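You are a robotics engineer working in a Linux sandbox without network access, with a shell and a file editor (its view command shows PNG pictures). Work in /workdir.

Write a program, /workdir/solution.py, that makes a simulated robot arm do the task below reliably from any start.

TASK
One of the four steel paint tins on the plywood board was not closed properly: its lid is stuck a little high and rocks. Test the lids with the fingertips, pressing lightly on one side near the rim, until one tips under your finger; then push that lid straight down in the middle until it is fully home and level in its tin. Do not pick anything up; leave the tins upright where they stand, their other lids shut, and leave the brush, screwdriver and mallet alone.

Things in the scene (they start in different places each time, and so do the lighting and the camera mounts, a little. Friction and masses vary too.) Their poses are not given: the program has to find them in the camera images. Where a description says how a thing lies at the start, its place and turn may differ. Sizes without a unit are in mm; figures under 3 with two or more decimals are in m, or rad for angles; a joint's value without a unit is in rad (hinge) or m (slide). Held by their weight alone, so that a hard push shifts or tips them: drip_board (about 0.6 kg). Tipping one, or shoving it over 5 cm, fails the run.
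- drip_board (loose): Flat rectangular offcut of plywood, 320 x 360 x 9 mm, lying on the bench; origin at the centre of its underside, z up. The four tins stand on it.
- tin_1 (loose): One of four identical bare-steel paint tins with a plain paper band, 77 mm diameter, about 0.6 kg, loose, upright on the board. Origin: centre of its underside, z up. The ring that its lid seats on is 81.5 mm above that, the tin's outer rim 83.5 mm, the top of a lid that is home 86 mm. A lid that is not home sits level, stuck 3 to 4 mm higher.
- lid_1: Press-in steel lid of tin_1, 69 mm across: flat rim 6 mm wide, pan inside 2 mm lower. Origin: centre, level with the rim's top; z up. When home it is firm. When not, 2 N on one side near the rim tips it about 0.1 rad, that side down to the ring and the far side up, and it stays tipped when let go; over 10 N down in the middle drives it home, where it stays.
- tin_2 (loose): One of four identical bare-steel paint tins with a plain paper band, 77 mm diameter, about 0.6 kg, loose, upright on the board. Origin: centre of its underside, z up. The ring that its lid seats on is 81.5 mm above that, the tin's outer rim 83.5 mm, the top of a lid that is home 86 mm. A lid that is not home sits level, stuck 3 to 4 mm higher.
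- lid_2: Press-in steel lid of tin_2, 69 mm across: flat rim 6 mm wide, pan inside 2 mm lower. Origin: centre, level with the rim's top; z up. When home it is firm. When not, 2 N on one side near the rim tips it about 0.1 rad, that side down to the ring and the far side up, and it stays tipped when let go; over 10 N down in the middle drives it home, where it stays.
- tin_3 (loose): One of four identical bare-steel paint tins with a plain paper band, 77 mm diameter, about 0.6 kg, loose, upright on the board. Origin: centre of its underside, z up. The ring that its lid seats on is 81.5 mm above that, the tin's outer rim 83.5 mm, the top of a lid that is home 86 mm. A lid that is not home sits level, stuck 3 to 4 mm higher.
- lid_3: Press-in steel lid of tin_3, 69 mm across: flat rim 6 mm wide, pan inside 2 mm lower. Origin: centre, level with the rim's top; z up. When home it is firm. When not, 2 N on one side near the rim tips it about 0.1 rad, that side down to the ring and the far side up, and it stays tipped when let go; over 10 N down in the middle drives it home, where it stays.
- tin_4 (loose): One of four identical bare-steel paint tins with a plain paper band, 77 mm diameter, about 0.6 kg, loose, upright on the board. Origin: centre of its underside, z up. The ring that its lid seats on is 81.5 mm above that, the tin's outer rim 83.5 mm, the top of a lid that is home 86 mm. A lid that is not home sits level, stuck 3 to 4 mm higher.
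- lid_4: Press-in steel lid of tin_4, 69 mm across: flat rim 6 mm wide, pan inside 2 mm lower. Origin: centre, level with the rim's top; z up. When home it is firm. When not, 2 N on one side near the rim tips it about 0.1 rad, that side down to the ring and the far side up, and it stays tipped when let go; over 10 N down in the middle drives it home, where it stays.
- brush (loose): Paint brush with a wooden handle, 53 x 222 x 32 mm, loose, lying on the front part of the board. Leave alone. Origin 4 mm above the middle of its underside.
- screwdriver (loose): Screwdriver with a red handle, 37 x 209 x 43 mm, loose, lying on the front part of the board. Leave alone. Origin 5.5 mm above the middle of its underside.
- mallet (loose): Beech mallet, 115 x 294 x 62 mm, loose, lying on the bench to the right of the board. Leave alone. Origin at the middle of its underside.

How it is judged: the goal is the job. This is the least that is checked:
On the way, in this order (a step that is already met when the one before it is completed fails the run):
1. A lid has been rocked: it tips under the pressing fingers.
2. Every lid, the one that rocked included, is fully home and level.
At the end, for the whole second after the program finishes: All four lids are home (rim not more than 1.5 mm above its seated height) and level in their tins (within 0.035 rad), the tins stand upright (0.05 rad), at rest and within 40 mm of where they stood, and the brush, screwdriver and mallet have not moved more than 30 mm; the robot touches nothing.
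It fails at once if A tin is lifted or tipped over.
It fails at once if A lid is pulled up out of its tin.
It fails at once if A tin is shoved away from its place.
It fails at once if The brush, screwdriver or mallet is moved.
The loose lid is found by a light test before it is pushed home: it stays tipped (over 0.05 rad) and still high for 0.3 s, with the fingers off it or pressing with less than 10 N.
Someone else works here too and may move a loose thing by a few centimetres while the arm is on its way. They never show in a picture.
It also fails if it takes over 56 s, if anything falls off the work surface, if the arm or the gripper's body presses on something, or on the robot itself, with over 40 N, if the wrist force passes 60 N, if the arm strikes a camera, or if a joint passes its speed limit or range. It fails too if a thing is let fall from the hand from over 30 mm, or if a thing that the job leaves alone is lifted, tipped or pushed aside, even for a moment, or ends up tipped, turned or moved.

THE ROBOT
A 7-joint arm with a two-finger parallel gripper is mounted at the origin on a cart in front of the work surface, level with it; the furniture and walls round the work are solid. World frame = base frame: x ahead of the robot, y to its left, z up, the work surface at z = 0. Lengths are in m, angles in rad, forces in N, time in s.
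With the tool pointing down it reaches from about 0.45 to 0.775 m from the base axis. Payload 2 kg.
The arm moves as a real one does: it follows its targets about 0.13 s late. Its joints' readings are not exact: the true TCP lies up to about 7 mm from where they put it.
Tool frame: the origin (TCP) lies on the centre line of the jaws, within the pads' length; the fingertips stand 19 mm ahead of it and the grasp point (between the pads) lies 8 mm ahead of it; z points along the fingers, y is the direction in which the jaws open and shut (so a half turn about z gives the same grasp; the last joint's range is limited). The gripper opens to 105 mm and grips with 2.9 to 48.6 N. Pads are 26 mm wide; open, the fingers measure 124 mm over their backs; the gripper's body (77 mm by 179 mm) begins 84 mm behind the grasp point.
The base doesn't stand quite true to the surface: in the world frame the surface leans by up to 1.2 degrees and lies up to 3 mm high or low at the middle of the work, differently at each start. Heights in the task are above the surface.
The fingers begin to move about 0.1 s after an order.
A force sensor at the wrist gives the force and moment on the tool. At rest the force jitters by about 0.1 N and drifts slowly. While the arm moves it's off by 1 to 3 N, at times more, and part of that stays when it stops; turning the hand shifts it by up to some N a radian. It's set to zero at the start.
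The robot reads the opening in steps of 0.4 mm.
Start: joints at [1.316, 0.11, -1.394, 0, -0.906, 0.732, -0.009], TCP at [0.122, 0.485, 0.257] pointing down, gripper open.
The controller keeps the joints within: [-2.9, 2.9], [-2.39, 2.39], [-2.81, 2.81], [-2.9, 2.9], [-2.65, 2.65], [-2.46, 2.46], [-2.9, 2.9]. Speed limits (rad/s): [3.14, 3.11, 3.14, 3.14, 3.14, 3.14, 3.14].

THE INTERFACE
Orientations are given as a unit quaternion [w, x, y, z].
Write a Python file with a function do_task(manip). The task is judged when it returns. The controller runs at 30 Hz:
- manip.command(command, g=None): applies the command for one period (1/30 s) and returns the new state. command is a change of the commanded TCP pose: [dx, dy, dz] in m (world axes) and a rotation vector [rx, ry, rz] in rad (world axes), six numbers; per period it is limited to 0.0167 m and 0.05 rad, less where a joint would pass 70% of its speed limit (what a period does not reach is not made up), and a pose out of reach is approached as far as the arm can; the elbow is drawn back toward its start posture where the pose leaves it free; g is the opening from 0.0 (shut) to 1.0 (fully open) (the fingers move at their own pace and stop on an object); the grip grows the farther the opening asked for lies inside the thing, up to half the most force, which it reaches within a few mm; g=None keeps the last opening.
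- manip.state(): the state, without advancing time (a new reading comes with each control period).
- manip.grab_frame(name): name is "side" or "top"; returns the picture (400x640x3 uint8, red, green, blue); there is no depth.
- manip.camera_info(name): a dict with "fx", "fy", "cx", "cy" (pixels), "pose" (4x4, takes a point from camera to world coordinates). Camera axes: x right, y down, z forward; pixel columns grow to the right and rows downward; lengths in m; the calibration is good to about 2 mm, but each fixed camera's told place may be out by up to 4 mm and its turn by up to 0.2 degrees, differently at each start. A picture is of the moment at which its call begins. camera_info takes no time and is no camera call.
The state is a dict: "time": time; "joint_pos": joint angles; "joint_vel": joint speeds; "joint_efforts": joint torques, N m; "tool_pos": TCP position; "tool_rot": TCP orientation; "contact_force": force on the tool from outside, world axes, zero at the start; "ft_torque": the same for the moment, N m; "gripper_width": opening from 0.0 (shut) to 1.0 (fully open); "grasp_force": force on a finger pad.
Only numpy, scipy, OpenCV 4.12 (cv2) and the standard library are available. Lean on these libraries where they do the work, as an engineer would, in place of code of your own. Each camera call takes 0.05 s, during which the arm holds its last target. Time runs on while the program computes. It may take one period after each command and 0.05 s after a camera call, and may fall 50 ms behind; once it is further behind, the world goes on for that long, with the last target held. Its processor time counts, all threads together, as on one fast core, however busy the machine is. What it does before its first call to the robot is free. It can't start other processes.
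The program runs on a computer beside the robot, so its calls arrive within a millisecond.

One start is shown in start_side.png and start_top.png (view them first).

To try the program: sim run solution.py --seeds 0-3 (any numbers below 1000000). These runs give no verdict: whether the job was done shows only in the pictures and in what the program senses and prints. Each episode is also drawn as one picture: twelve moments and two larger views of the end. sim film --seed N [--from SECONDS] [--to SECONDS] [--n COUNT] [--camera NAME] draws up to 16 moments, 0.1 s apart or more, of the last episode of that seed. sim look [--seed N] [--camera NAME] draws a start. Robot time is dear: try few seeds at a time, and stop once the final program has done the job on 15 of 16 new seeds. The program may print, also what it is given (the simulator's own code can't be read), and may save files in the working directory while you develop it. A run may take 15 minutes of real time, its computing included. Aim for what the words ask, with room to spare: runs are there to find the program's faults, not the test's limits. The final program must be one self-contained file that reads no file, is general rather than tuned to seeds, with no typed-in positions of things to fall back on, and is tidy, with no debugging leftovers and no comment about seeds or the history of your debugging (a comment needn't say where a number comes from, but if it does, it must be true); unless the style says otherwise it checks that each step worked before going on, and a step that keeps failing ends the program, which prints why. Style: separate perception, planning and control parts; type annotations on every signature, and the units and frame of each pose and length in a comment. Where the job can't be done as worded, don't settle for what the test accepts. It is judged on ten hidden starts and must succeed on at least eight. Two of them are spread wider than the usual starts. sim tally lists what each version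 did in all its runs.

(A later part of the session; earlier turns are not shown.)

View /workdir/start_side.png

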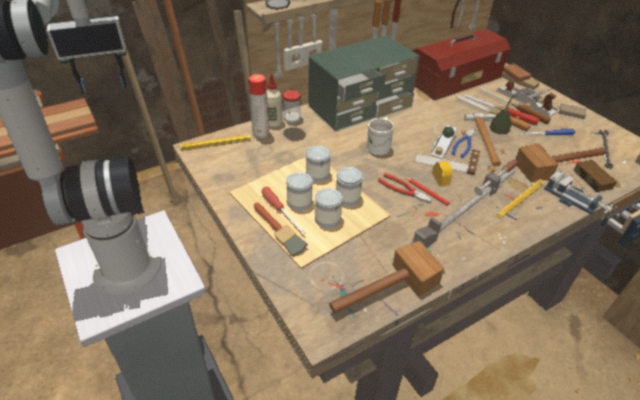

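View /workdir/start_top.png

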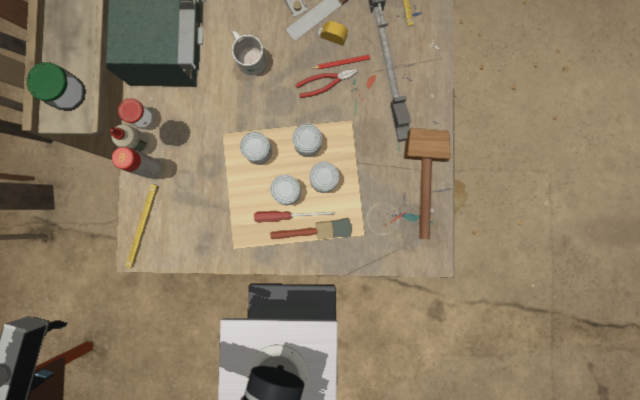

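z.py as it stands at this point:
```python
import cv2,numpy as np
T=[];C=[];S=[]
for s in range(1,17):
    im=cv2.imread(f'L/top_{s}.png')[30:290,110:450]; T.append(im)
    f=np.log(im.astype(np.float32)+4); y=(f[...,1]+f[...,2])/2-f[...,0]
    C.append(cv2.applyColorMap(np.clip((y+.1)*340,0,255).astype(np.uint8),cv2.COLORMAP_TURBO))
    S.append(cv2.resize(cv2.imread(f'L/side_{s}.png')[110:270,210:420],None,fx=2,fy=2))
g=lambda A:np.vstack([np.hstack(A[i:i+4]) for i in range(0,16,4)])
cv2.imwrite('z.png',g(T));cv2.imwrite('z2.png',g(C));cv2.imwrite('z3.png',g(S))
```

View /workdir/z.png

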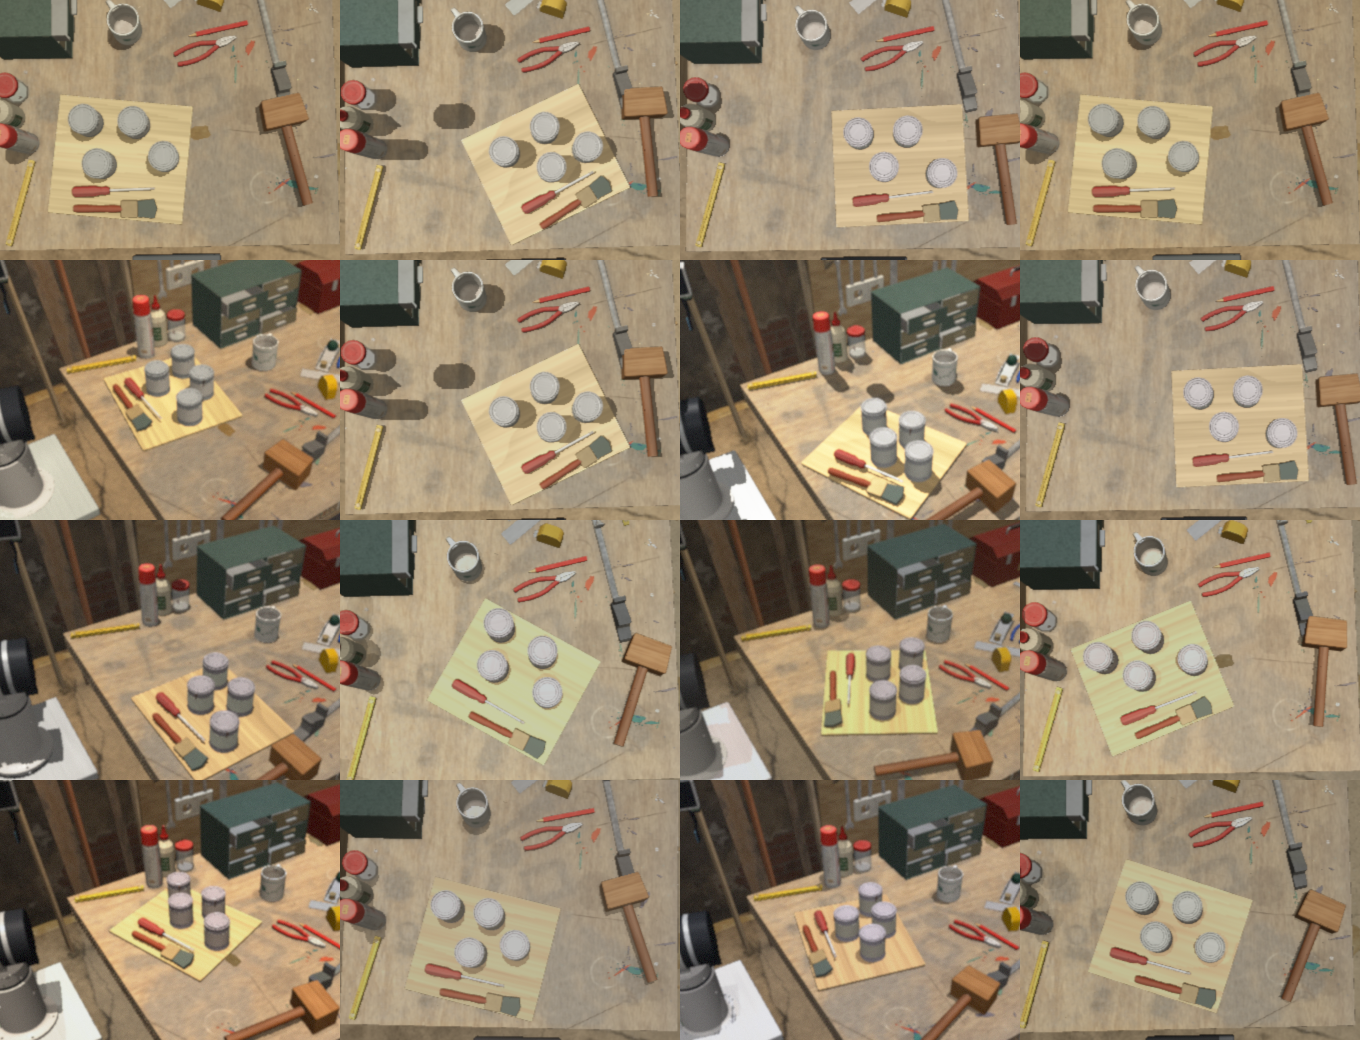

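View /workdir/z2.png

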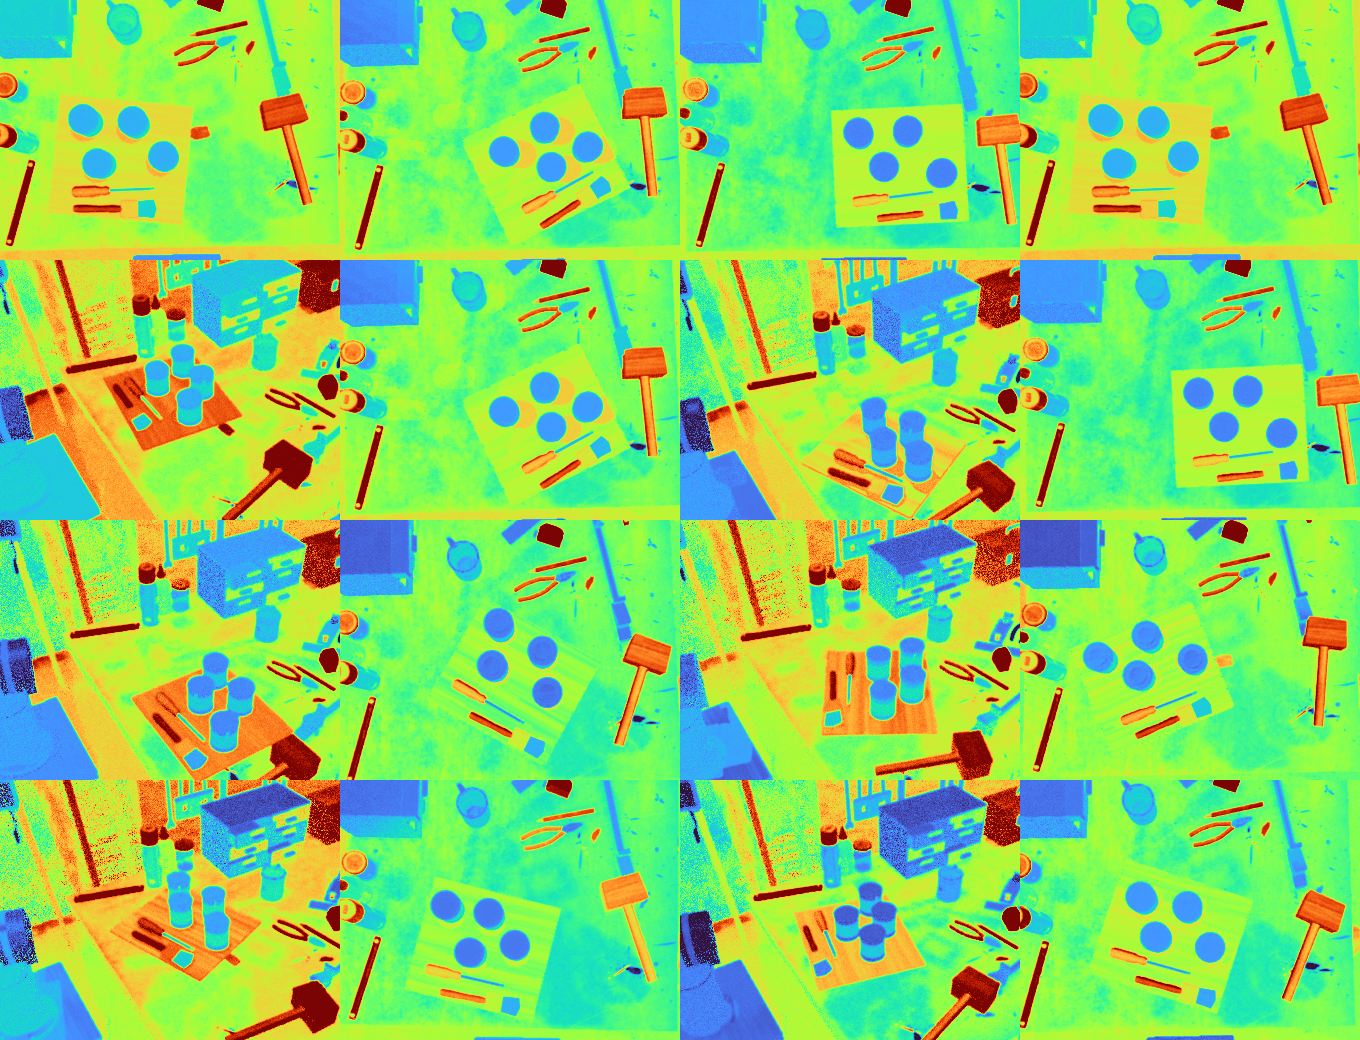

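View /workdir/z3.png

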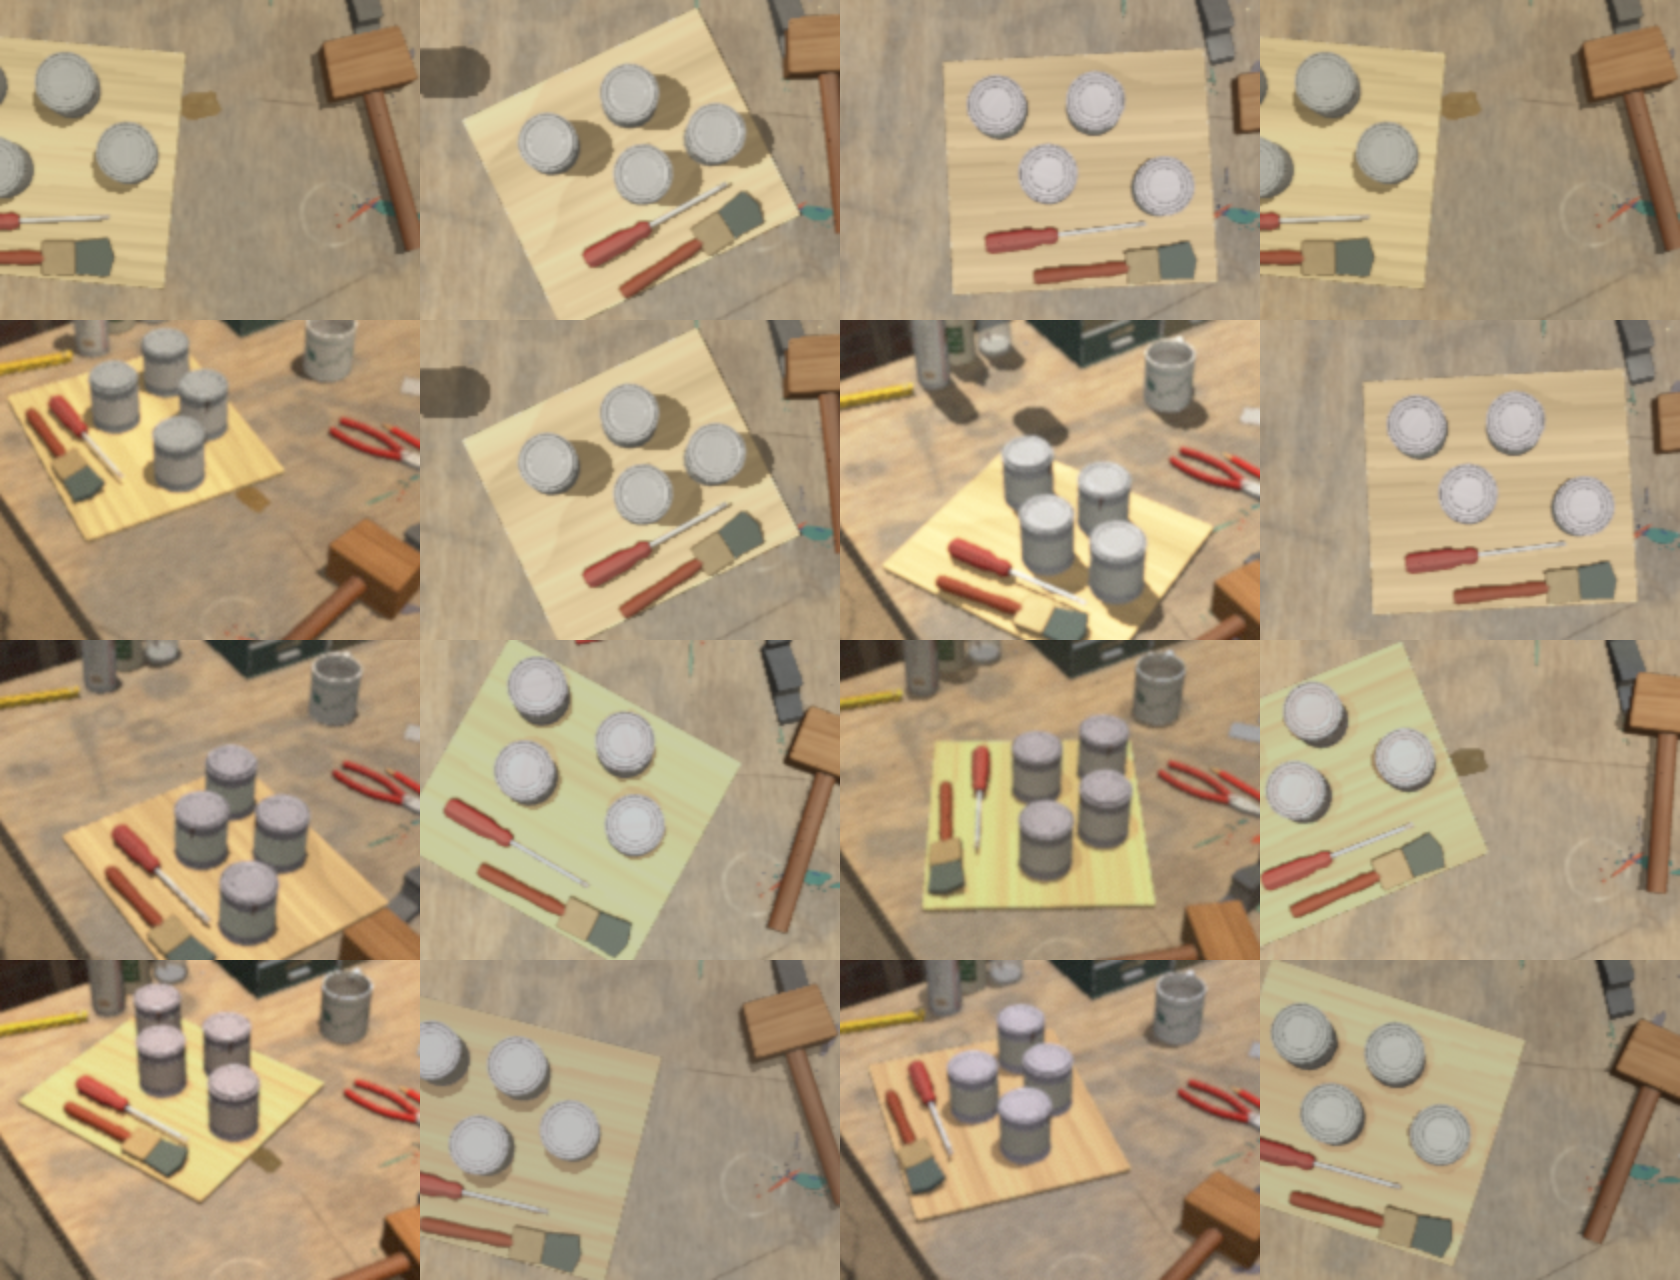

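```bash
cd /workdir; for s in $(seq 1 16); do cp pics/look_$((2+2*s)).png L/top_$s.png; cp pics/look_$((3+2*s)).png L/side_$s.png; done
cat > per.py <<'E'
import cv2, numpy as np
from scipy import ndimage
from scipy.spatial.transform import Rotation
TIN_RADIUS=.0385; BOARD_TOP=.009; RIM_Z=BOARD_TOP+.0835; LID_Z=BOARD_TOP+.086
class Camera:
    def __init__(s,i):
        s.f=np.array([i['fx'],i['fy']]);s.c=np.array([i['cx'],i['cy']]);P=np.asarray(i['pose']);s.R=P[:3,:3];s.o=P[:3,3]
    def project(s,p):
        q=(p-s.o)@s.R; return q[...,:2]/q[...,2:]*s.f+s.c
    def on_plane(s,px,z):
        d=s.R@np.append((px-s.c)/s.f,1); return s.o+d*(z-s.o[2])/d[2]
def yellowness(im):
    f=cv2.log(im.astype(np.float32)+4); return (f[...,0]+f[...,1])/2-f[...,2]
A=np.linspace(0,2*np.pi,48,endpoint=False); U=np.c_[np.cos(A),np.sin(A)]
def outline(cam,xy):
    ring=xy+TIN_RADIUS*U
    P=np.vstack([np.c_[ring,np.full(len(U),z)] for z in(BOARD_TOP,RIM_Z)])
    return P[np.argmax(U@cam.project(P).T,axis=1)]
def sample(im,px): return ndimage.map_coordinates(im,[px[...,1],px[...,0]],order=1,mode='nearest')
def fit(cam,Y,xy):
    st=np.linspace(-4,4,17)
    for _ in range(4):
        P=outline(cam,xy); px=cam.project(P)
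        pr=sample(Y,px[:,None]+st[None,:,None]*U[:,None])
        i=pr[:,:3].mean(1);o=pr[:,-3:].mean(1);c=o-i; ok=c>.1
        if ok.sum()<12: return xy,0,0,0,0
        e=st[-1]+.25-.5*np.clip((pr-i[:,None])/np.maximum(c,1e-3)[:,None],0,1).sum(1)
        J=np.stack([((cam.project(P+d)-px)*U).sum(1) for d in np.eye(3)[:2]*1e-3]+[np.ones(len(U))],1)
        w=ok*1.
        for _ in range(4):
            x=np.linalg.lstsq(J*w[:,None],e*w,rcond=None)[0]; r=e-J@x; w=ok/np.sqrt(1+(r/.4)**2)
        xy=xy+x[:2]*1e-3
    return xy,np.mean(ok&(abs(r)<.7)),np.median(c),x[2],np.median(abs(r))
def find(cam,im):
    Y=yellowness(im); r=TIN_RADIUS*cam.f[0]/(cam.o[2]-RIM_Z); n=int(r*1.4)+1
    d=np.hypot(*np.mgrid[-n:n+1,-n:n+1]); a=d<.95*r; b=(d>1.1*r)&(d<1.4*r)
    S=cv2.filter2D(Y,-1,(b/b.sum()-a/a.sum()).astype(np.float32))
    pk=np.argwhere((S==cv2.dilate(S,np.ones((n,n))))&(S>.1)); out=[]
    for v,u in pk:
        p=cam.on_plane(np.array([u,v]),.05)[:2]
        if .38<np.hypot(*p)<.95 and p[0]>.3: out.append((S[v,u],)+fit(cam,Y,p))
    return sorted(out,key=lambda t:-t[0]*t[2])
E
cat > z.py <<'E'
from per import *
import pickle,glob,time
d=pickle.load(open(glob.glob('d/cap*')[0],'rb')); cam=Camera(d['top'][1])
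for s in range(1,17):
    t=time.time();o=find(cam,cv2.imread(f'L/top_{s}.png')[...,::-1]);print(s,round(time.time()-t,3))
    for c in o[:6]: print('  ',np.round(c[1],3),np.round([c[0],*c[2:]],2))
for c in find(cam,d['top'][0])[:4]:
    f=fit(Camera(d['side'][1]),yellowness(d['side'][0]),c[1]); print(c[1],(f[0]-c[1])*1e3,f[1:])
E
python3 z.py
cat per.py > e1.py; cat >> e1.py <<'E'
import pickle,time
def do_task(m):
    cam=Camera(m.camera_info('top')); tins=[c[1] for c in find(cam,m.grab_frame('top'))[:4]]
    s=m.state(); P=s['tool_pos'].copy(); R=Rotation.from_quat(s['tool_rot'],scalar_first=True); log=[];fr=[]; tag=['']
    def snap(): fr.append((m.state(),m.grab_frame('top'),m.grab_frame('side')))
    def step(d,r=np.zeros(3)):
        nonlocal P
        P=P+d; s=m.command(np.r_[d,r],0.); log.append((tag[0],P.copy(),s)); return s
    def move(p,T,rv=np.zeros(3)):
        n=int(T*30);u=np.linspace(0,1,n+1);u=10*u**3-15*u**4+6*u**5;d=p-P
        for k in np.diff(u): step(d*k,rv*k)
    def hold(n): return np.mean([step(np.zeros(3))['contact_force'] for _ in range(n)][-4:],0)
    snap()
    Rg=Rotation.from_quat([0,1,0,0])
    move(np.array([.42,.22,.26]),2,(Rg*R.inv()).as_rotvec()); hold(6); snap()
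    for i,t in enumerate(tins):
        tag[0]=''
        move(np.r_[t-[.026,0],.16],1.5); hold(6); snap()
        tag[0]=str(i)
        move(np.r_[P[:2],.095+.019+.016],.6); f0=hold(12)
        for k in range(150):
            s=step(np.array([0,0,-.008/30]))
            if s['contact_force'][2]-f0[2]>4: break
        hold(10); snap()
        for k in range(25): step(np.array([0,0,.008/30]))
        move(np.r_[P[:2],.16],.6)
    tag[0]=''
    move(np.array([.42,.22,.26]),1.5); hold(6);snap()
    print(tins,[c[1] for c in find(cam,m.grab_frame('top'))[:4]])
    pickle.dump((log,fr,m.camera_info('top'),m.camera_info('side')),open('d/e1_%d.pkl'%time.time_ns(),'wb'))
E
sim run e1.py --seeds 0-1
```

```text
1 0.077
   [0.54  0.018] [ 0.27  0.96  0.26 -0.68  0.25]
   [0.63  0.098] [ 0.28  0.94  0.27 -0.65  0.11]
   [0.636 0.225] [ 0.25  0.96  0.27 -0.56  0.09]
   [0.521 0.187] [ 0.25  0.92  0.24 -0.72  0.21]
   [0.653 0.437] [ 0.13  0.27  0.03 -1.4   0.74]
   [ 0.747 -0.295] [ 0.13  0.25  0.02 -0.04  1.13]
2 0.06
   [0.552 0.016] [ 0.26  1.    0.25 -0.75  0.16]
   [ 0.512 -0.107] [ 0.26  1.    0.25 -0.48  0.27]
   [ 0.616 -0.089] [ 0.26  0.94  0.25 -0.79  0.19]
   [ 0.565 -0.2  ] [ 0.27  0.85  0.26 -0.53  0.23]
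   [ 0.595 -0.297] [0.1  0.25 0.09 0.39 0.84]
   [ 0.517 -0.396] [0.12 0.19 0.01 0.22 1.04]
3 0.069
   [ 0.607 -0.149] [ 0.27  1.    0.28 -0.78  0.18]
   [ 0.602 -0.021] [ 0.27  1.    0.27 -0.82  0.19]
   [ 0.513 -0.088] [ 0.27  1.    0.28 -0.54  0.16]
   [ 0.497 -0.237] [ 0.27  1.    0.27 -0.7   0.14]
   [ 0.434 -0.349] [0.14 0.31 0.13 0.16 0.92]
   [ 0.528 -0.342] [ 0.11  0.25  0.13 -0.91  1.41]
4 0.067
   [ 0.498 -0.096] [ 0.26  1.    0.25 -0.3   0.1 ]
   [0.568 0.047] [ 0.27  0.96  0.25 -0.72  0.2 ]
   [ 0.606 -0.083] [ 0.25  0.96  0.24 -0.67  0.19]
   [0.677 0.031] [ 0.23  0.96  0.21 -0.66  0.17]
   [0.852 0.125] [0.1  0.71 0.13 1.24 0.24]
   [0.609 0.434] [ 0.13  0.25  0.05 -1.17  0.81]
5 0.063
   [ 0.585 -0.006] [ 0.25  1.    0.24 -0.85  0.2 ]
   [0.541 0.135] [ 0.24  0.94  0.23 -0.98  0.24]
   [0.645 0.113] [ 0.23  0.96  0.22 -0.83  0.18]
   [0.589 0.237] [ 0.22  0.9   0.21 -0.87  0.15]
   [0.866 0.109] [0.11 0.77 0.12 0.72 0.26]
   [0.687 0.6  ] [0.1  0.31 0.09 0.38 0.82]
6 0.055
   [ 0.517 -0.012] [ 0.25  1.    0.24 -0.59  0.17]
   [0.6   0.057] [ 0.25  0.96  0.25 -0.9   0.19]
   [0.498 0.105] [ 0.25  0.94  0.24 -0.94  0.21]
   [0.619 0.166] [ 0.24  0.85  0.23 -0.56  0.19]
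   [ 0.899 -0.109] [ 0.13  0.21  0.01 -0.6   1.29]
   [ 0.743 -0.276] [ 0.12  0.12  0.05 -0.09  1.1 ]
7 0.059
   [0.539 0.09 ] [ 0.26  0.96  0.25 -0.77  0.21]
   [ 0.512 -0.052] [ 0.24  1.    0.24 -0.48  0.19]
   [0.618 0.008] [ 0.24  0.96  0.24 -0.73  0.34]
   [0.642 0.129] [ 0.24  0.96  0.23 -0.75  0.13]
   [0.652 0.455] [ 0.14  0.23  0.04 -1.14  0.78]
   [ 0.914 -0.06 ] [0.19 0.   0.   0.   0.  ]
8 0.061
   [ 0.506 -0.01 ] [ 0.32  1.    0.31 -0.48  0.25]
   [ 0.509 -0.116] [ 0.31  1.    0.29 -0.23  0.09]
   [ 0.606 -0.049] [ 0.3   0.94  0.28 -0.77  0.24]
   [0.567 0.083] [ 0.31  0.88  0.28 -0.92  0.18]
   [0.864 0.121] [0.11 0.77 0.12 1.02 0.28]
   [0.68  0.618] [0.13 0.33 0.09 0.41 0.83]
9 0.061
   [0.538 0.02 ] [ 0.27  0.9   0.24 -0.55  0.25]
   [ 0.623 -0.054] [ 0.23  1.    0.22 -0.69  0.13]
   [ 0.531 -0.111] [ 0.24  0.96  0.23 -0.45  0.12]
   [0.635 0.062] [ 0.21  0.88  0.21 -0.63  0.14]
   [ 0.87  -0.119] [ 0.17  0.17  0.03 -0.9   1.13]
   [ 0.511 -0.297] [ 0.11  0.15  0.02 -0.59  1.06]
10 0.055
   [ 0.455 -0.198] [ 0.28  1.    0.27 -0.47  0.13]
   [ 0.46  -0.046] [ 0.28  0.98  0.27 -0.51  0.1 ]
   [ 0.543 -0.127] [ 0.27  0.98  0.27 -0.72  0.26]
   [ 0.567 -0.002] [ 0.27  0.96  0.27 -0.97  0.2 ]
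   [ 0.42  -0.312] [0.11 0.21 0.05 3.18 1.65]
   [ 0.925 -0.157] [0.14 0.   0.   0.   0.  ]
11 0.059
   [0.485 0.007] [ 0.3   1.    0.31 -0.04  0.22]
   [0.572 0.069] [ 0.27  0.94  0.27 -0.15  0.14]
   [0.484 0.148] [ 0.28  0.85  0.28 -0.11  0.16]
   [0.57 0.24] [ 0.23  0.9   0.24 -0.05  0.19]
   [ 0.786 -0.186] [0.16 0.15 0.01 0.73 1.08]
   [ 0.897 -0.2  ] [0.15 0.   0.   0.   0.  ]
12 0.067
   [0.614 0.026] [ 0.26  0.98  0.26 -0.96  0.19]
   [ 0.523 -0.026] [ 0.25  1.    0.24 -0.7   0.15]
   [0.625 0.182] [ 0.24  0.96  0.24 -0.82  0.22]
   [0.524 0.15 ] [ 0.23  0.96  0.23 -1.09  0.19]
   [ 0.708 -0.268] [0.12 0.23 0.01 4.08 2.38]
   [ 0.866 -0.103] [ 0.17  0.12  0.03 -0.68  1.13]
13 0.055
   [ 0.547 -0.091] [ 0.24  1.    0.23 -0.42  0.2 ]
   [0.569 0.016] [ 0.24  0.98  0.23 -0.57  0.14]
   [0.667 0.072] [ 0.23  1.    0.23 -0.42  0.12]
   [ 0.665 -0.122] [ 0.22  0.96  0.23 -0.61  0.17]
   [ 0.919 -0.092] [0.13 0.   0.   0.   0.  ]
   [ 0.843 -0.178] [0.15 0.   0.   0.   0.  ]
14 0.065
   [ 0.45  -0.092] [0.29 1.   0.27 0.17 0.14]
   [ 0.509 -0.218] [ 0.28  1.    0.27 -0.17  0.15]
   [0.527 0.01 ] [ 0.28  1.    0.27 -0.15  0.15]
   [ 0.58  -0.111] [ 0.27  1.    0.27 -0.16  0.13]
   [ 0.441 -0.351] [ 0.12  0.19  0.04 -0.29  1.69]
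   [ 0.58  -0.315] [ 0.11  0.17  0.07 -0.74  1.32]
15 0.063
   [ 0.49  -0.097] [0.26 1.   0.26 0.   0.14]
   [ 0.555 -0.001] [ 0.26  0.98  0.24 -0.41  0.18]
   [ 0.618 -0.089] [ 0.24  0.94  0.22 -0.67  0.23]
   [0.667 0.041] [ 0.24  0.83  0.23 -0.37  0.31]
   [ 0.892 -0.11 ] [ 0.12  0.23 -0.    0.75  1.14]
   [ 0.502 -0.422] [ 0.12  0.12  0.12 -0.72  1.15]
16 0.063
   [ 0.635 -0.047] [ 0.22  0.98  0.2  -0.76  0.18]
   [0.562 0.089] [ 0.21  1.    0.19 -0.92  0.19]
   [ 0.499 -0.017] [ 0.21  1.    0.21 -0.7   0.16]
   [0.631 0.175] [ 0.21  1.    0.19 -0.83  0.12]
   [ 0.586 -0.423] [0.12 0.19 0.01 0.99 1.33]
   [ 0.925 -0.197] [0.15 0.   0.   0.   0.  ]
[ 0.65124682 -0.01275279] [-5.67617512  3.89123875] (np.float64(0.6875), np.float32(0.26225862), np.float64(-0.04185353542329135), np.float64(0.23968417742826048))
[ 0.54570475 -0.04392967] [-4.29124959  2.250501  ] (np.float64(0.8125), np.float32(0.25203013), np.float64(-0.17397821454532508), np.float64(0.28492986123095787))
[ 0.53151682 -0.19418317] [-5.36203007  1.90736982] (np.float64(0.8333333333333334), np.float32(0.3418488), np.float64(-0.14450019370441775), np.float64(0.15815450209963217))
[ 0.64759499 -0.12804099] [-7.02902736  1.61375152] (np.float64(0.6458333333333334), np.float32(0.23630196), np.float64(-0.049123644558101094), np.float64(0.16630349674832298))
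seed 0: ran (33.73 s)
  peaks (forces smoothed over 0.04 s; joint_speed as a share of its limit): {'wrist_N': 9.71, 'joint_speed': 0.28}
  printed:
    [array([ 0.65124682, -0.01275279]), array([ 0.54570475, -0.04392967]), array([ 0.53151682, -0.19418317]), array([ 0.64759499, -0.12804099])] [array([ 0.54573216, -0.04392012]), array([ 0.65125688, -0.01278174]), array([ 0.53155219, -0.19418987]), array([ 0.64761869, -0.1280396 ])]
seed 1: ran (35.43 s)
  peaks (forces smoothed over 0.04 s; joint_speed as a share of its limit): {'wrist_N': 9.12, 'joint_speed': 0.27}
  printed:
    [array([0.60225089, 0.07338417]), array([ 0.51184476, -0.00298352]), array([0.60968029, 0.19839981]), array([0.4961075, 0.1648525])] [array([0.60229662, 0.07339262]), array([ 0.51185723, -0.00297257]), array([0.60968645, 0.19842657]), array([0.49612211, 0.1649157 ])]
seed 0 drawn, picture: /workdir/pics/film_3_0.png
seed 1 drawn, picture: /workdir/pics/film_3_1.png
2 run
```

```bash
cd /workdir; cat > z.py <<'E'
from per import *
import pickle,glob
try:
    import matplotlib; matplotlib.use('Agg'); import matplotlib.pyplot as plt
except Exception as e: print(e); plt=None
rows=[]
if plt: fig,ax=plt.subplots(4,4,figsize=(18,14))
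for j,f in enumerate(sorted(glob.glob('d/e1*'))):
    log,fr,ct,cs=pickle.load(open(f,'rb'))
    for i in range(4):
        L=[l for l in log if l[0]==str(i)]
        z=np.array([l[2]['tool_pos'] for l in L])*1e3;c=np.array([l[1] for l in L])*1e3;F=np.array([l[2]['contact_force'] for l in L])
        if plt:
            ax[2*j,i].plot(z[:,2]-19,F[:,2],'.-');ax[2*j,i].set_xlim(88,113);ax[2*j,i].grid();ax[2*j+1,i].plot(F);ax[2*j+1,i].plot(z-c,'--');ax[2*j+1,i].set_ylim(-4,11)
        else:
            print('seed',j,'tin',i,(z-c)[29].round(2)); print(' '.join('%.1f/%.1f:%.1f'%(c[k,2]-19,z[k,2]-19,F[k,2]) for k in range(16,len(L)-14,2)))
    rows.append(np.hstack([x[1][60:330,130:450] for x in (fr[1],fr[2],fr[4],fr[6],fr[8])]))
    cam=Camera(cs);r=[]
    for x in (fr[2],fr[3],fr[5],fr[6],fr[9]):
        p=cam.project(x[0]['tool_pos']-[0,0,.019]);u,v=p.round().astype(int)
        im=cv2.resize(x[2][v-55:v+45,u-40:u+40],None,fx=4,fy=4,interpolation=cv2.INTER_CUBIC);cv2.circle(im,(162,222),2,(255,0,0),-1);r.append(im)
    rows.append(np.hstack(r))
cv2.imwrite('z2.png',np.vstack(rows)[...,::-1])
if plt: plt.tight_layout();plt.savefig('z.png',dpi=90)
E
python3 z.py
```

View /workdir/z2.png

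```text
No module named 'matplotlib'
seed 0 tin 0 [0.39 0.36 0.69]
111.0/115.6:-0.7 111.0/112.6:-0.2 111.0/111.7:-0.2 111.0/111.7:-0.1 111.0/111.7:-0.1 111.0/111.7:-0.1 111.0/111.7:0.1 110.7/111.7:-0.0 110.2/111.6:0.4 109.7/111.2:-0.2 109.1/110.8:0.0 108.6/110.5:0.3 108.1/110.2:0.3 107.5/109.6:0.3 107.0/108.8:0.1 106.5/108.1:0.1 105.9/107.5:0.2 105.4/107.0:0.1 104.9/106.4:0.1 104.3/105.9:-0.1 103.8/105.4:0.1 103.3/104.8:0.1 102.7/104.3:-0.0 102.2/103.8:0.2 101.7/103.2:-0.1 101.1/102.7:0.0 100.6/102.2:0.0 100.1/101.6:0.1 99.5/101.1:0.2 99.0/100.6:0.2 98.5/100.0:-0.0 97.9/99.5:0.3 97.4/99.0:0.2 96.9/98.4:0.1 96.3/97.9:0.1 95.8/97.4:0.3 95.3/96.8:0.0 94.7/96.3:-0.0 94.2/95.8:0.2 93.7/95.2:0.0 93.1/94.8:2.2 92.6/94.6:4.2 92.6/94.5:6.5 92.6/94.4:7.3 92.6/94.4:7.3 92.6/94.4:7.4 92.6/94.4:7.5 93.1/94.4:7.4 93.7/94.4:7.5 94.2/94.4:7.5 94.7/94.4:7.6 95.3/94.4:7.5 95.8/94.4:7.4 96.3/94.4:7.6 96.9/94.4:7.4 97.4/94.4:7.4 97.9/94.4:7.4 98.5/94.4:7.5 99.0/94.4:7.1 99.3/94.4:6.8 100.7/94.4:6.8
seed 0 tin 1 [0.09 0.41 0.81]
111.0/116.3:-0.2 111.0/113.0:-0.1 111.0/111.9:-0.0 111.0/111.8:0.1 111.0/111.8:-0.1 111.0/111.8:-0.0 111.0/111.8:0.0 110.7/111.8:0.0 110.2/111.8:-0.1 109.7/111.7:-0.1 109.1/111.1:0.3 108.6/110.2:-0.1 108.1/109.6:-0.0 107.5/109.0:0.1 107.0/108.5:-0.1 106.5/108.0:0.2 105.9/107.5:0.1 105.4/107.0:-0.0 104.9/106.4:0.2 104.3/105.9:0.2 103.8/105.4:0.2 103.3/104.8:0.2 102.7/104.3:0.1 102.2/103.8:0.1 101.7/103.2:-0.0 101.1/102.7:0.4 100.6/102.2:0.2 100.1/101.6:0.1 99.5/101.1:-0.0 99.0/100.6:-0.0 98.5/100.0:0.2 97.9/99.5:0.1 97.4/99.0:0.1 96.9/98.5:1.8 96.3/98.0:1.7 95.8/97.6:2.0 95.3/97.0:2.0 94.7/96.4:1.9 94.2/95.8:2.0 93.7/95.3:3.7 93.4/95.1:7.4 93.4/95.1:8.7 93.4/95.0:8.9 93.4/95.0:9.1 93.4/95.0:9.3 93.7/95.0:9.3 94.2/95.0:9.3 94.7/95.0:9.3 95.3/95.0:9.4 95.8/95.0:9.3 96.3/95.0:9.3 96.9/95.0:9.3 97.4/95.0:9.4 97.9/95.0:9.3 98.5/95.0:9.3 99.0/95.0:9.3 99.5/95.0:9.0 100.1/95.0:8.7 100.5/95.1:8.4 103.2/95.1:5.8
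seed 0 tin 2 [ 0.23 -0.14  0.72]
111.0/115.7:-1.0 111.0/112.7:-0.3 111.0/111.8:0.0 111.0/111.7:-0.0 111.0/111.7:-0.0 111.0/111.7:-0.0 111.0/111.7:0.1 110.7/111.7:0.1 110.2/111.6:0.2 109.7/111.1:0.1 109.1/110.8:-0.1 108.6/110.6:-0.0 108.1/110.2:0.1 107.5/109.5:0.2 107.0/108.7:-0.1 106.5/108.1:0.1 105.9/107.5:0.2 105.4/107.0:0.1 104.9/106.4:-0.1 104.3/105.9:0.2 103.8/105.4:0.1 103.3/104.8:-0.1 102.7/104.3:0.2 102.2/103.8:0.2 101.7/103.2:0.1 101.1/102.7:0.1 100.6/102.2:0.1 100.1/101.6:0.1 99.5/101.1:0.2 99.0/100.6:0.1 98.5/100.0:0.0 97.9/99.5:-0.1 97.4/99.0:0.2 96.9/98.4:0.3 96.3/97.9:-0.1 95.8/97.4:0.1 95.3/96.8:0.1 94.7/96.3:0.0 94.2/95.8:0.2 93.7/95.2:0.2 93.1/94.7:-0.1 92.6/94.2:0.1 92.1/93.6:0.2 91.5/93.2:2.6 91.0/93.0:4.8 91.0/92.8:7.5 91.0/92.8:8.2 91.0/92.8:8.4 91.0/92.8:8.5 91.0/92.8:8.5 91.5/92.8:8.5 92.1/92.8:8.4 92.6/92.8:8.5 93.1/92.8:8.4 93.7/92.8:8.4 94.2/92.8:8.5 94.7/92.8:8.5 95.3/92.8:8.3 95.8/92.8:8.5 96.3/92.8:8.4 96.9/92.8:8.4 97.4/92.8:7.9 97.7/92.8:7.8 99.2/92.8:7.6
seed 0 tin 3 [0.32 0.09 0.69]
111.0/115.6:-0.5 111.0/112.6:-0.3 111.0/111.7:0.0 111.0/111.7:0.2 111.0/111.7:0.2 111.0/111.7:0.1 111.0/111.7:0.1 110.7/111.7:0.2 110.2/111.6:0.3 109.7/111.1:0.2 109.1/110.8:0.3 108.6/110.5:-0.0 108.1/110.3:0.2 107.5/109.7:0.2 107.0/108.9:-0.0 106.5/108.1:0.0 105.9/107.5:0.0 105.4/107.0:0.1 104.9/106.4:0.2 104.3/105.9:0.1 103.8/105.4:0.1 103.3/104.8:0.0 102.7/104.3:-0.1 102.2/103.8:-0.1 101.7/103.2:0.1 101.1/102.7:0.3 100.6/102.2:-0.0 100.1/101.6:0.2 99.5/101.1:-0.2 99.0/100.6:0.2 98.5/100.0:0.2 97.9/99.5:-0.0 97.4/99.0:0.2 96.9/98.4:0.1 96.3/97.9:0.2 95.8/97.4:-0.2 95.3/96.8:0.1 94.7/96.3:0.1 94.2/95.8:0.0 93.7/95.2:0.4 93.1/94.7:0.0 92.6/94.2:-0.1 92.1/93.6:0.4 91.5/93.4:3.4 91.3/93.2:5.3 91.3/93.1:7.1 91.3/93.1:7.4 91.3/93.1:7.4 91.3/93.1:7.6 91.5/93.1:7.5 92.1/93.1:7.5 92.6/93.1:7.5 93.1/93.1:7.4 93.7/93.1:7.5 94.2/93.1:7.5 94.7/93.1:7.5 95.3/93.1:7.4 95.8/93.1:7.5 96.3/93.1:7.5 96.9/93.1:7.4 97.4/93.1:7.5 97.9/93.1:7.1 98.4/93.1:6.8 101.2/93.1:5.9
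seed 1 tin 0 [ 0.52 -0.28  0.71]
111.0/115.6:-0.5 111.0/112.7:-0.3 111.0/111.8:-0.1 111.0/111.7:0.2 111.0/111.7:0.1 111.0/111.7:0.3 111.0/111.7:0.2 110.7/111.7:0.0 110.2/111.6:0.2 109.7/111.2:-0.1 109.1/110.8:0.1 108.6/110.6:0.2 108.1/110.2:0.1 107.5/109.5:-0.0 107.0/108.8:-0.0 106.5/108.1:-0.0 105.9/107.5:0.0 105.4/107.0:-0.0 104.9/106.4:0.1 104.3/105.9:0.2 103.8/105.4:0.1 103.3/104.8:0.3 102.7/104.3:0.0 102.2/103.8:-0.1 101.7/103.2:0.2 101.1/102.7:-0.1 100.6/102.2:0.2 100.1/101.6:-0.0 99.5/101.1:0.0 99.0/100.6:0.2 98.5/100.0:-0.2 97.9/99.5:0.1 97.4/99.0:0.1 96.9/98.4:0.2 96.3/97.9:0.3 95.8/97.4:0.2 95.3/96.8:0.0 94.7/96.3:-0.0 94.2/95.8:0.2 93.7/95.2:0.1 93.1/94.7:0.2 92.6/94.2:0.1 92.1/93.6:-0.1 91.5/93.1:0.2 91.0/92.6:0.4 90.5/92.0:0.5 89.9/91.5:0.1 89.4/91.0:0.2 88.9/90.4:0.5 88.3/89.9:0.5 87.8/89.6:4.0 87.5/89.5:6.2 87.5/89.4:8.1 87.5/89.4:8.3 87.5/89.4:8.5 87.5/89.4:8.4 87.8/89.4:8.4 88.3/89.4:8.4 88.9/89.4:8.4 89.4/89.4:8.4 89.9/89.4:8.4 90.5/89.4:8.4 91.0/89.4:8.4 91.5/89.4:8.5 92.1/89.4:8.5 92.6/89.4:8.4 93.1/89.4:8.4 93.7/89.4:8.5 94.2/89.4:7.9 94.7/89.4:7.7 97.8/89.4:6.6
seed 1 tin 1 [0.15 0.22 0.81]
111.0/116.2:0.3 111.0/113.0:-0.1 111.0/111.9:0.2 111.0/111.8:0.4 111.0/111.8:0.3 111.0/111.8:0.3 111.0/111.8:0.2 110.7/111.8:0.2 110.2/111.8:0.4 109.7/111.7:0.4 109.1/111.1:0.2 108.6/110.2:0.3 108.1/109.5:0.4 107.5/109.0:0.2 107.0/108.5:0.1 106.5/108.0:0.1 105.9/107.5:0.2 105.4/107.0:0.3 104.9/106.4:0.1 104.3/105.9:-0.0 103.8/105.4:0.2 103.3/104.8:-0.2 102.7/104.3:0.1 102.2/103.8:-0.0 101.7/103.2:-0.1 101.1/102.7:0.1 100.6/102.2:0.1 100.1/101.6:0.1 99.5/101.1:0.2 99.0/100.6:0.2 98.5/100.0:-0.1 97.9/99.5:-0.1 97.4/99.0:0.0 96.9/98.4:0.0 96.3/97.9:0.1 95.8/97.4:-0.0 95.3/96.8:-0.0 94.7/96.3:0.3 94.2/95.8:-0.0 93.7/95.2:0.2 93.1/94.7:0.2 92.6/94.2:0.0 92.1/93.6:-0.1 91.5/93.1:-0.1 91.0/92.6:0.1 90.5/92.0:0.2 89.9/91.6:3.4 89.7/91.5:6.3 89.7/91.4:8.2 89.7/91.4:8.5 89.7/91.3:8.6 89.7/91.3:8.7 89.9/91.3:8.9 90.5/91.3:8.9 91.0/91.3:8.8 91.5/91.3:8.9 92.1/91.3:8.9 92.6/91.3:8.9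 93.1/91.3:8.9 93.7/91.3:8.9 94.2/91.3:8.8 94.7/91.3:8.9 95.3/91.3:8.6 95.8/91.3:8.2 96.3/91.4:7.9 96.8/91.4:7.7 99.7/91.5:4.0
seed 1 tin 2 [0.43 0.19 0.7 ]
111.0/115.6:-0.3 111.0/112.7:-0.3 111.0/111.7:-0.1 111.0/111.7:0.0 111.0/111.7:-0.0 111.0/111.7:0.0 111.0/111.7:-0.0 110.7/111.7:0.1 110.2/111.7:0.2 109.7/111.3:-0.0 109.1/110.9:-0.1 108.6/110.6:-0.2 108.1/110.2:0.1 107.5/109.5:-0.1 107.0/108.8:0.3 106.5/108.1:-0.0 105.9/107.5:0.1 105.4/107.0:0.1 104.9/106.4:-0.0 104.3/105.9:0.2 103.8/105.4:0.0 103.3/104.8:-0.2 102.7/104.3:0.0 102.2/103.8:-0.1 101.7/103.2:0.1 101.1/102.7:0.3 100.6/102.2:-0.1 100.1/101.6:0.2 99.5/101.1:0.2 99.0/100.6:0.4 98.5/100.0:0.2 97.9/99.5:0.3 97.4/99.0:0.2 96.9/98.4:0.1 96.3/97.9:-0.0 95.8/97.4:0.1 95.3/96.8:0.0 94.7/96.3:0.2 94.2/95.8:0.3 93.7/95.2:0.3 93.1/94.7:0.1 92.6/94.2:0.2 92.1/93.6:0.1 91.5/93.1:0.3 91.0/92.6:0.4 90.5/92.1:0.1 89.9/91.5:0.3 89.4/91.0:0.2 88.9/90.4:0.5 88.3/89.9:0.2 87.8/89.4:1.4 87.3/89.2:4.2 87.3/89.1:6.4 87.3/89.0:7.2 87.3/89.0:7.3 87.3/89.0:7.4 87.3/89.0:7.5 87.8/89.0:7.4 88.3/89.0:7.3 88.9/89.0:7.4 89.4/89.0:7.4 89.9/89.0:7.4 90.5/89.0:7.4 91.0/89.0:7.4 91.5/89.0:7.3 92.1/89.0:7.4 92.6/89.0:7.4 93.1/89.0:7.3 93.7/89.0:6.9 94.0/89.0:6.8 95.6/89.0:6.5
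seed 1 tin 3 [0.04 0.48 0.82]
111.0/116.2:0.1 111.0/113.0:-0.8 111.0/111.9:0.0 111.0/111.8:0.1 111.0/111.8:-0.1 111.0/111.8:0.1 111.0/111.8:0.1 110.7/111.8:0.1 110.2/111.8:0.1 109.7/111.7:0.2 109.1/111.0:0.1 108.6/110.2:0.3 108.1/109.5:0.1 107.5/109.0:0.0 107.0/108.5:0.1 106.5/108.0:0.1 105.9/107.5:0.1 105.4/107.0:0.4 104.9/106.4:0.2 104.3/105.9:0.2 103.8/105.4:0.2 103.3/104.8:0.2 102.7/104.3:0.0 102.2/103.8:0.1 101.7/103.2:0.1 101.1/102.7:-0.1 100.6/102.2:-0.0 100.1/101.6:0.2 99.5/101.1:-0.0 99.0/100.6:0.1 98.5/100.0:0.1 97.9/99.5:0.1 97.4/99.0:-0.0 96.9/98.4:0.1 96.3/97.9:0.1 95.8/97.4:0.3 95.3/96.8:0.1 94.7/96.3:0.1 94.2/95.8:0.2 93.7/95.3:1.1 93.1/94.8:1.5 92.6/94.3:1.5 92.1/93.7:1.3 91.5/93.1:1.6 91.0/92.6:1.5 90.5/92.0:2.8 90.2/91.7:5.9 90.2/91.6:7.4 90.2/91.6:7.9 90.2/91.6:8.0 90.2/91.6:8.0 90.5/91.6:8.2 91.0/91.6:8.0 91.5/91.6:8.1 92.1/91.6:8.0 92.6/91.6:8.0 93.1/91.6:8.2 93.7/91.6:8.1 94.2/91.6:8.2 94.7/91.6:8.1 95.3/91.6:8.1 95.8/91.6:8.1 96.3/91.6:7.6 96.9/91.6:7.4 97.4/91.6:7.2 100.2/91.7:4.7
```

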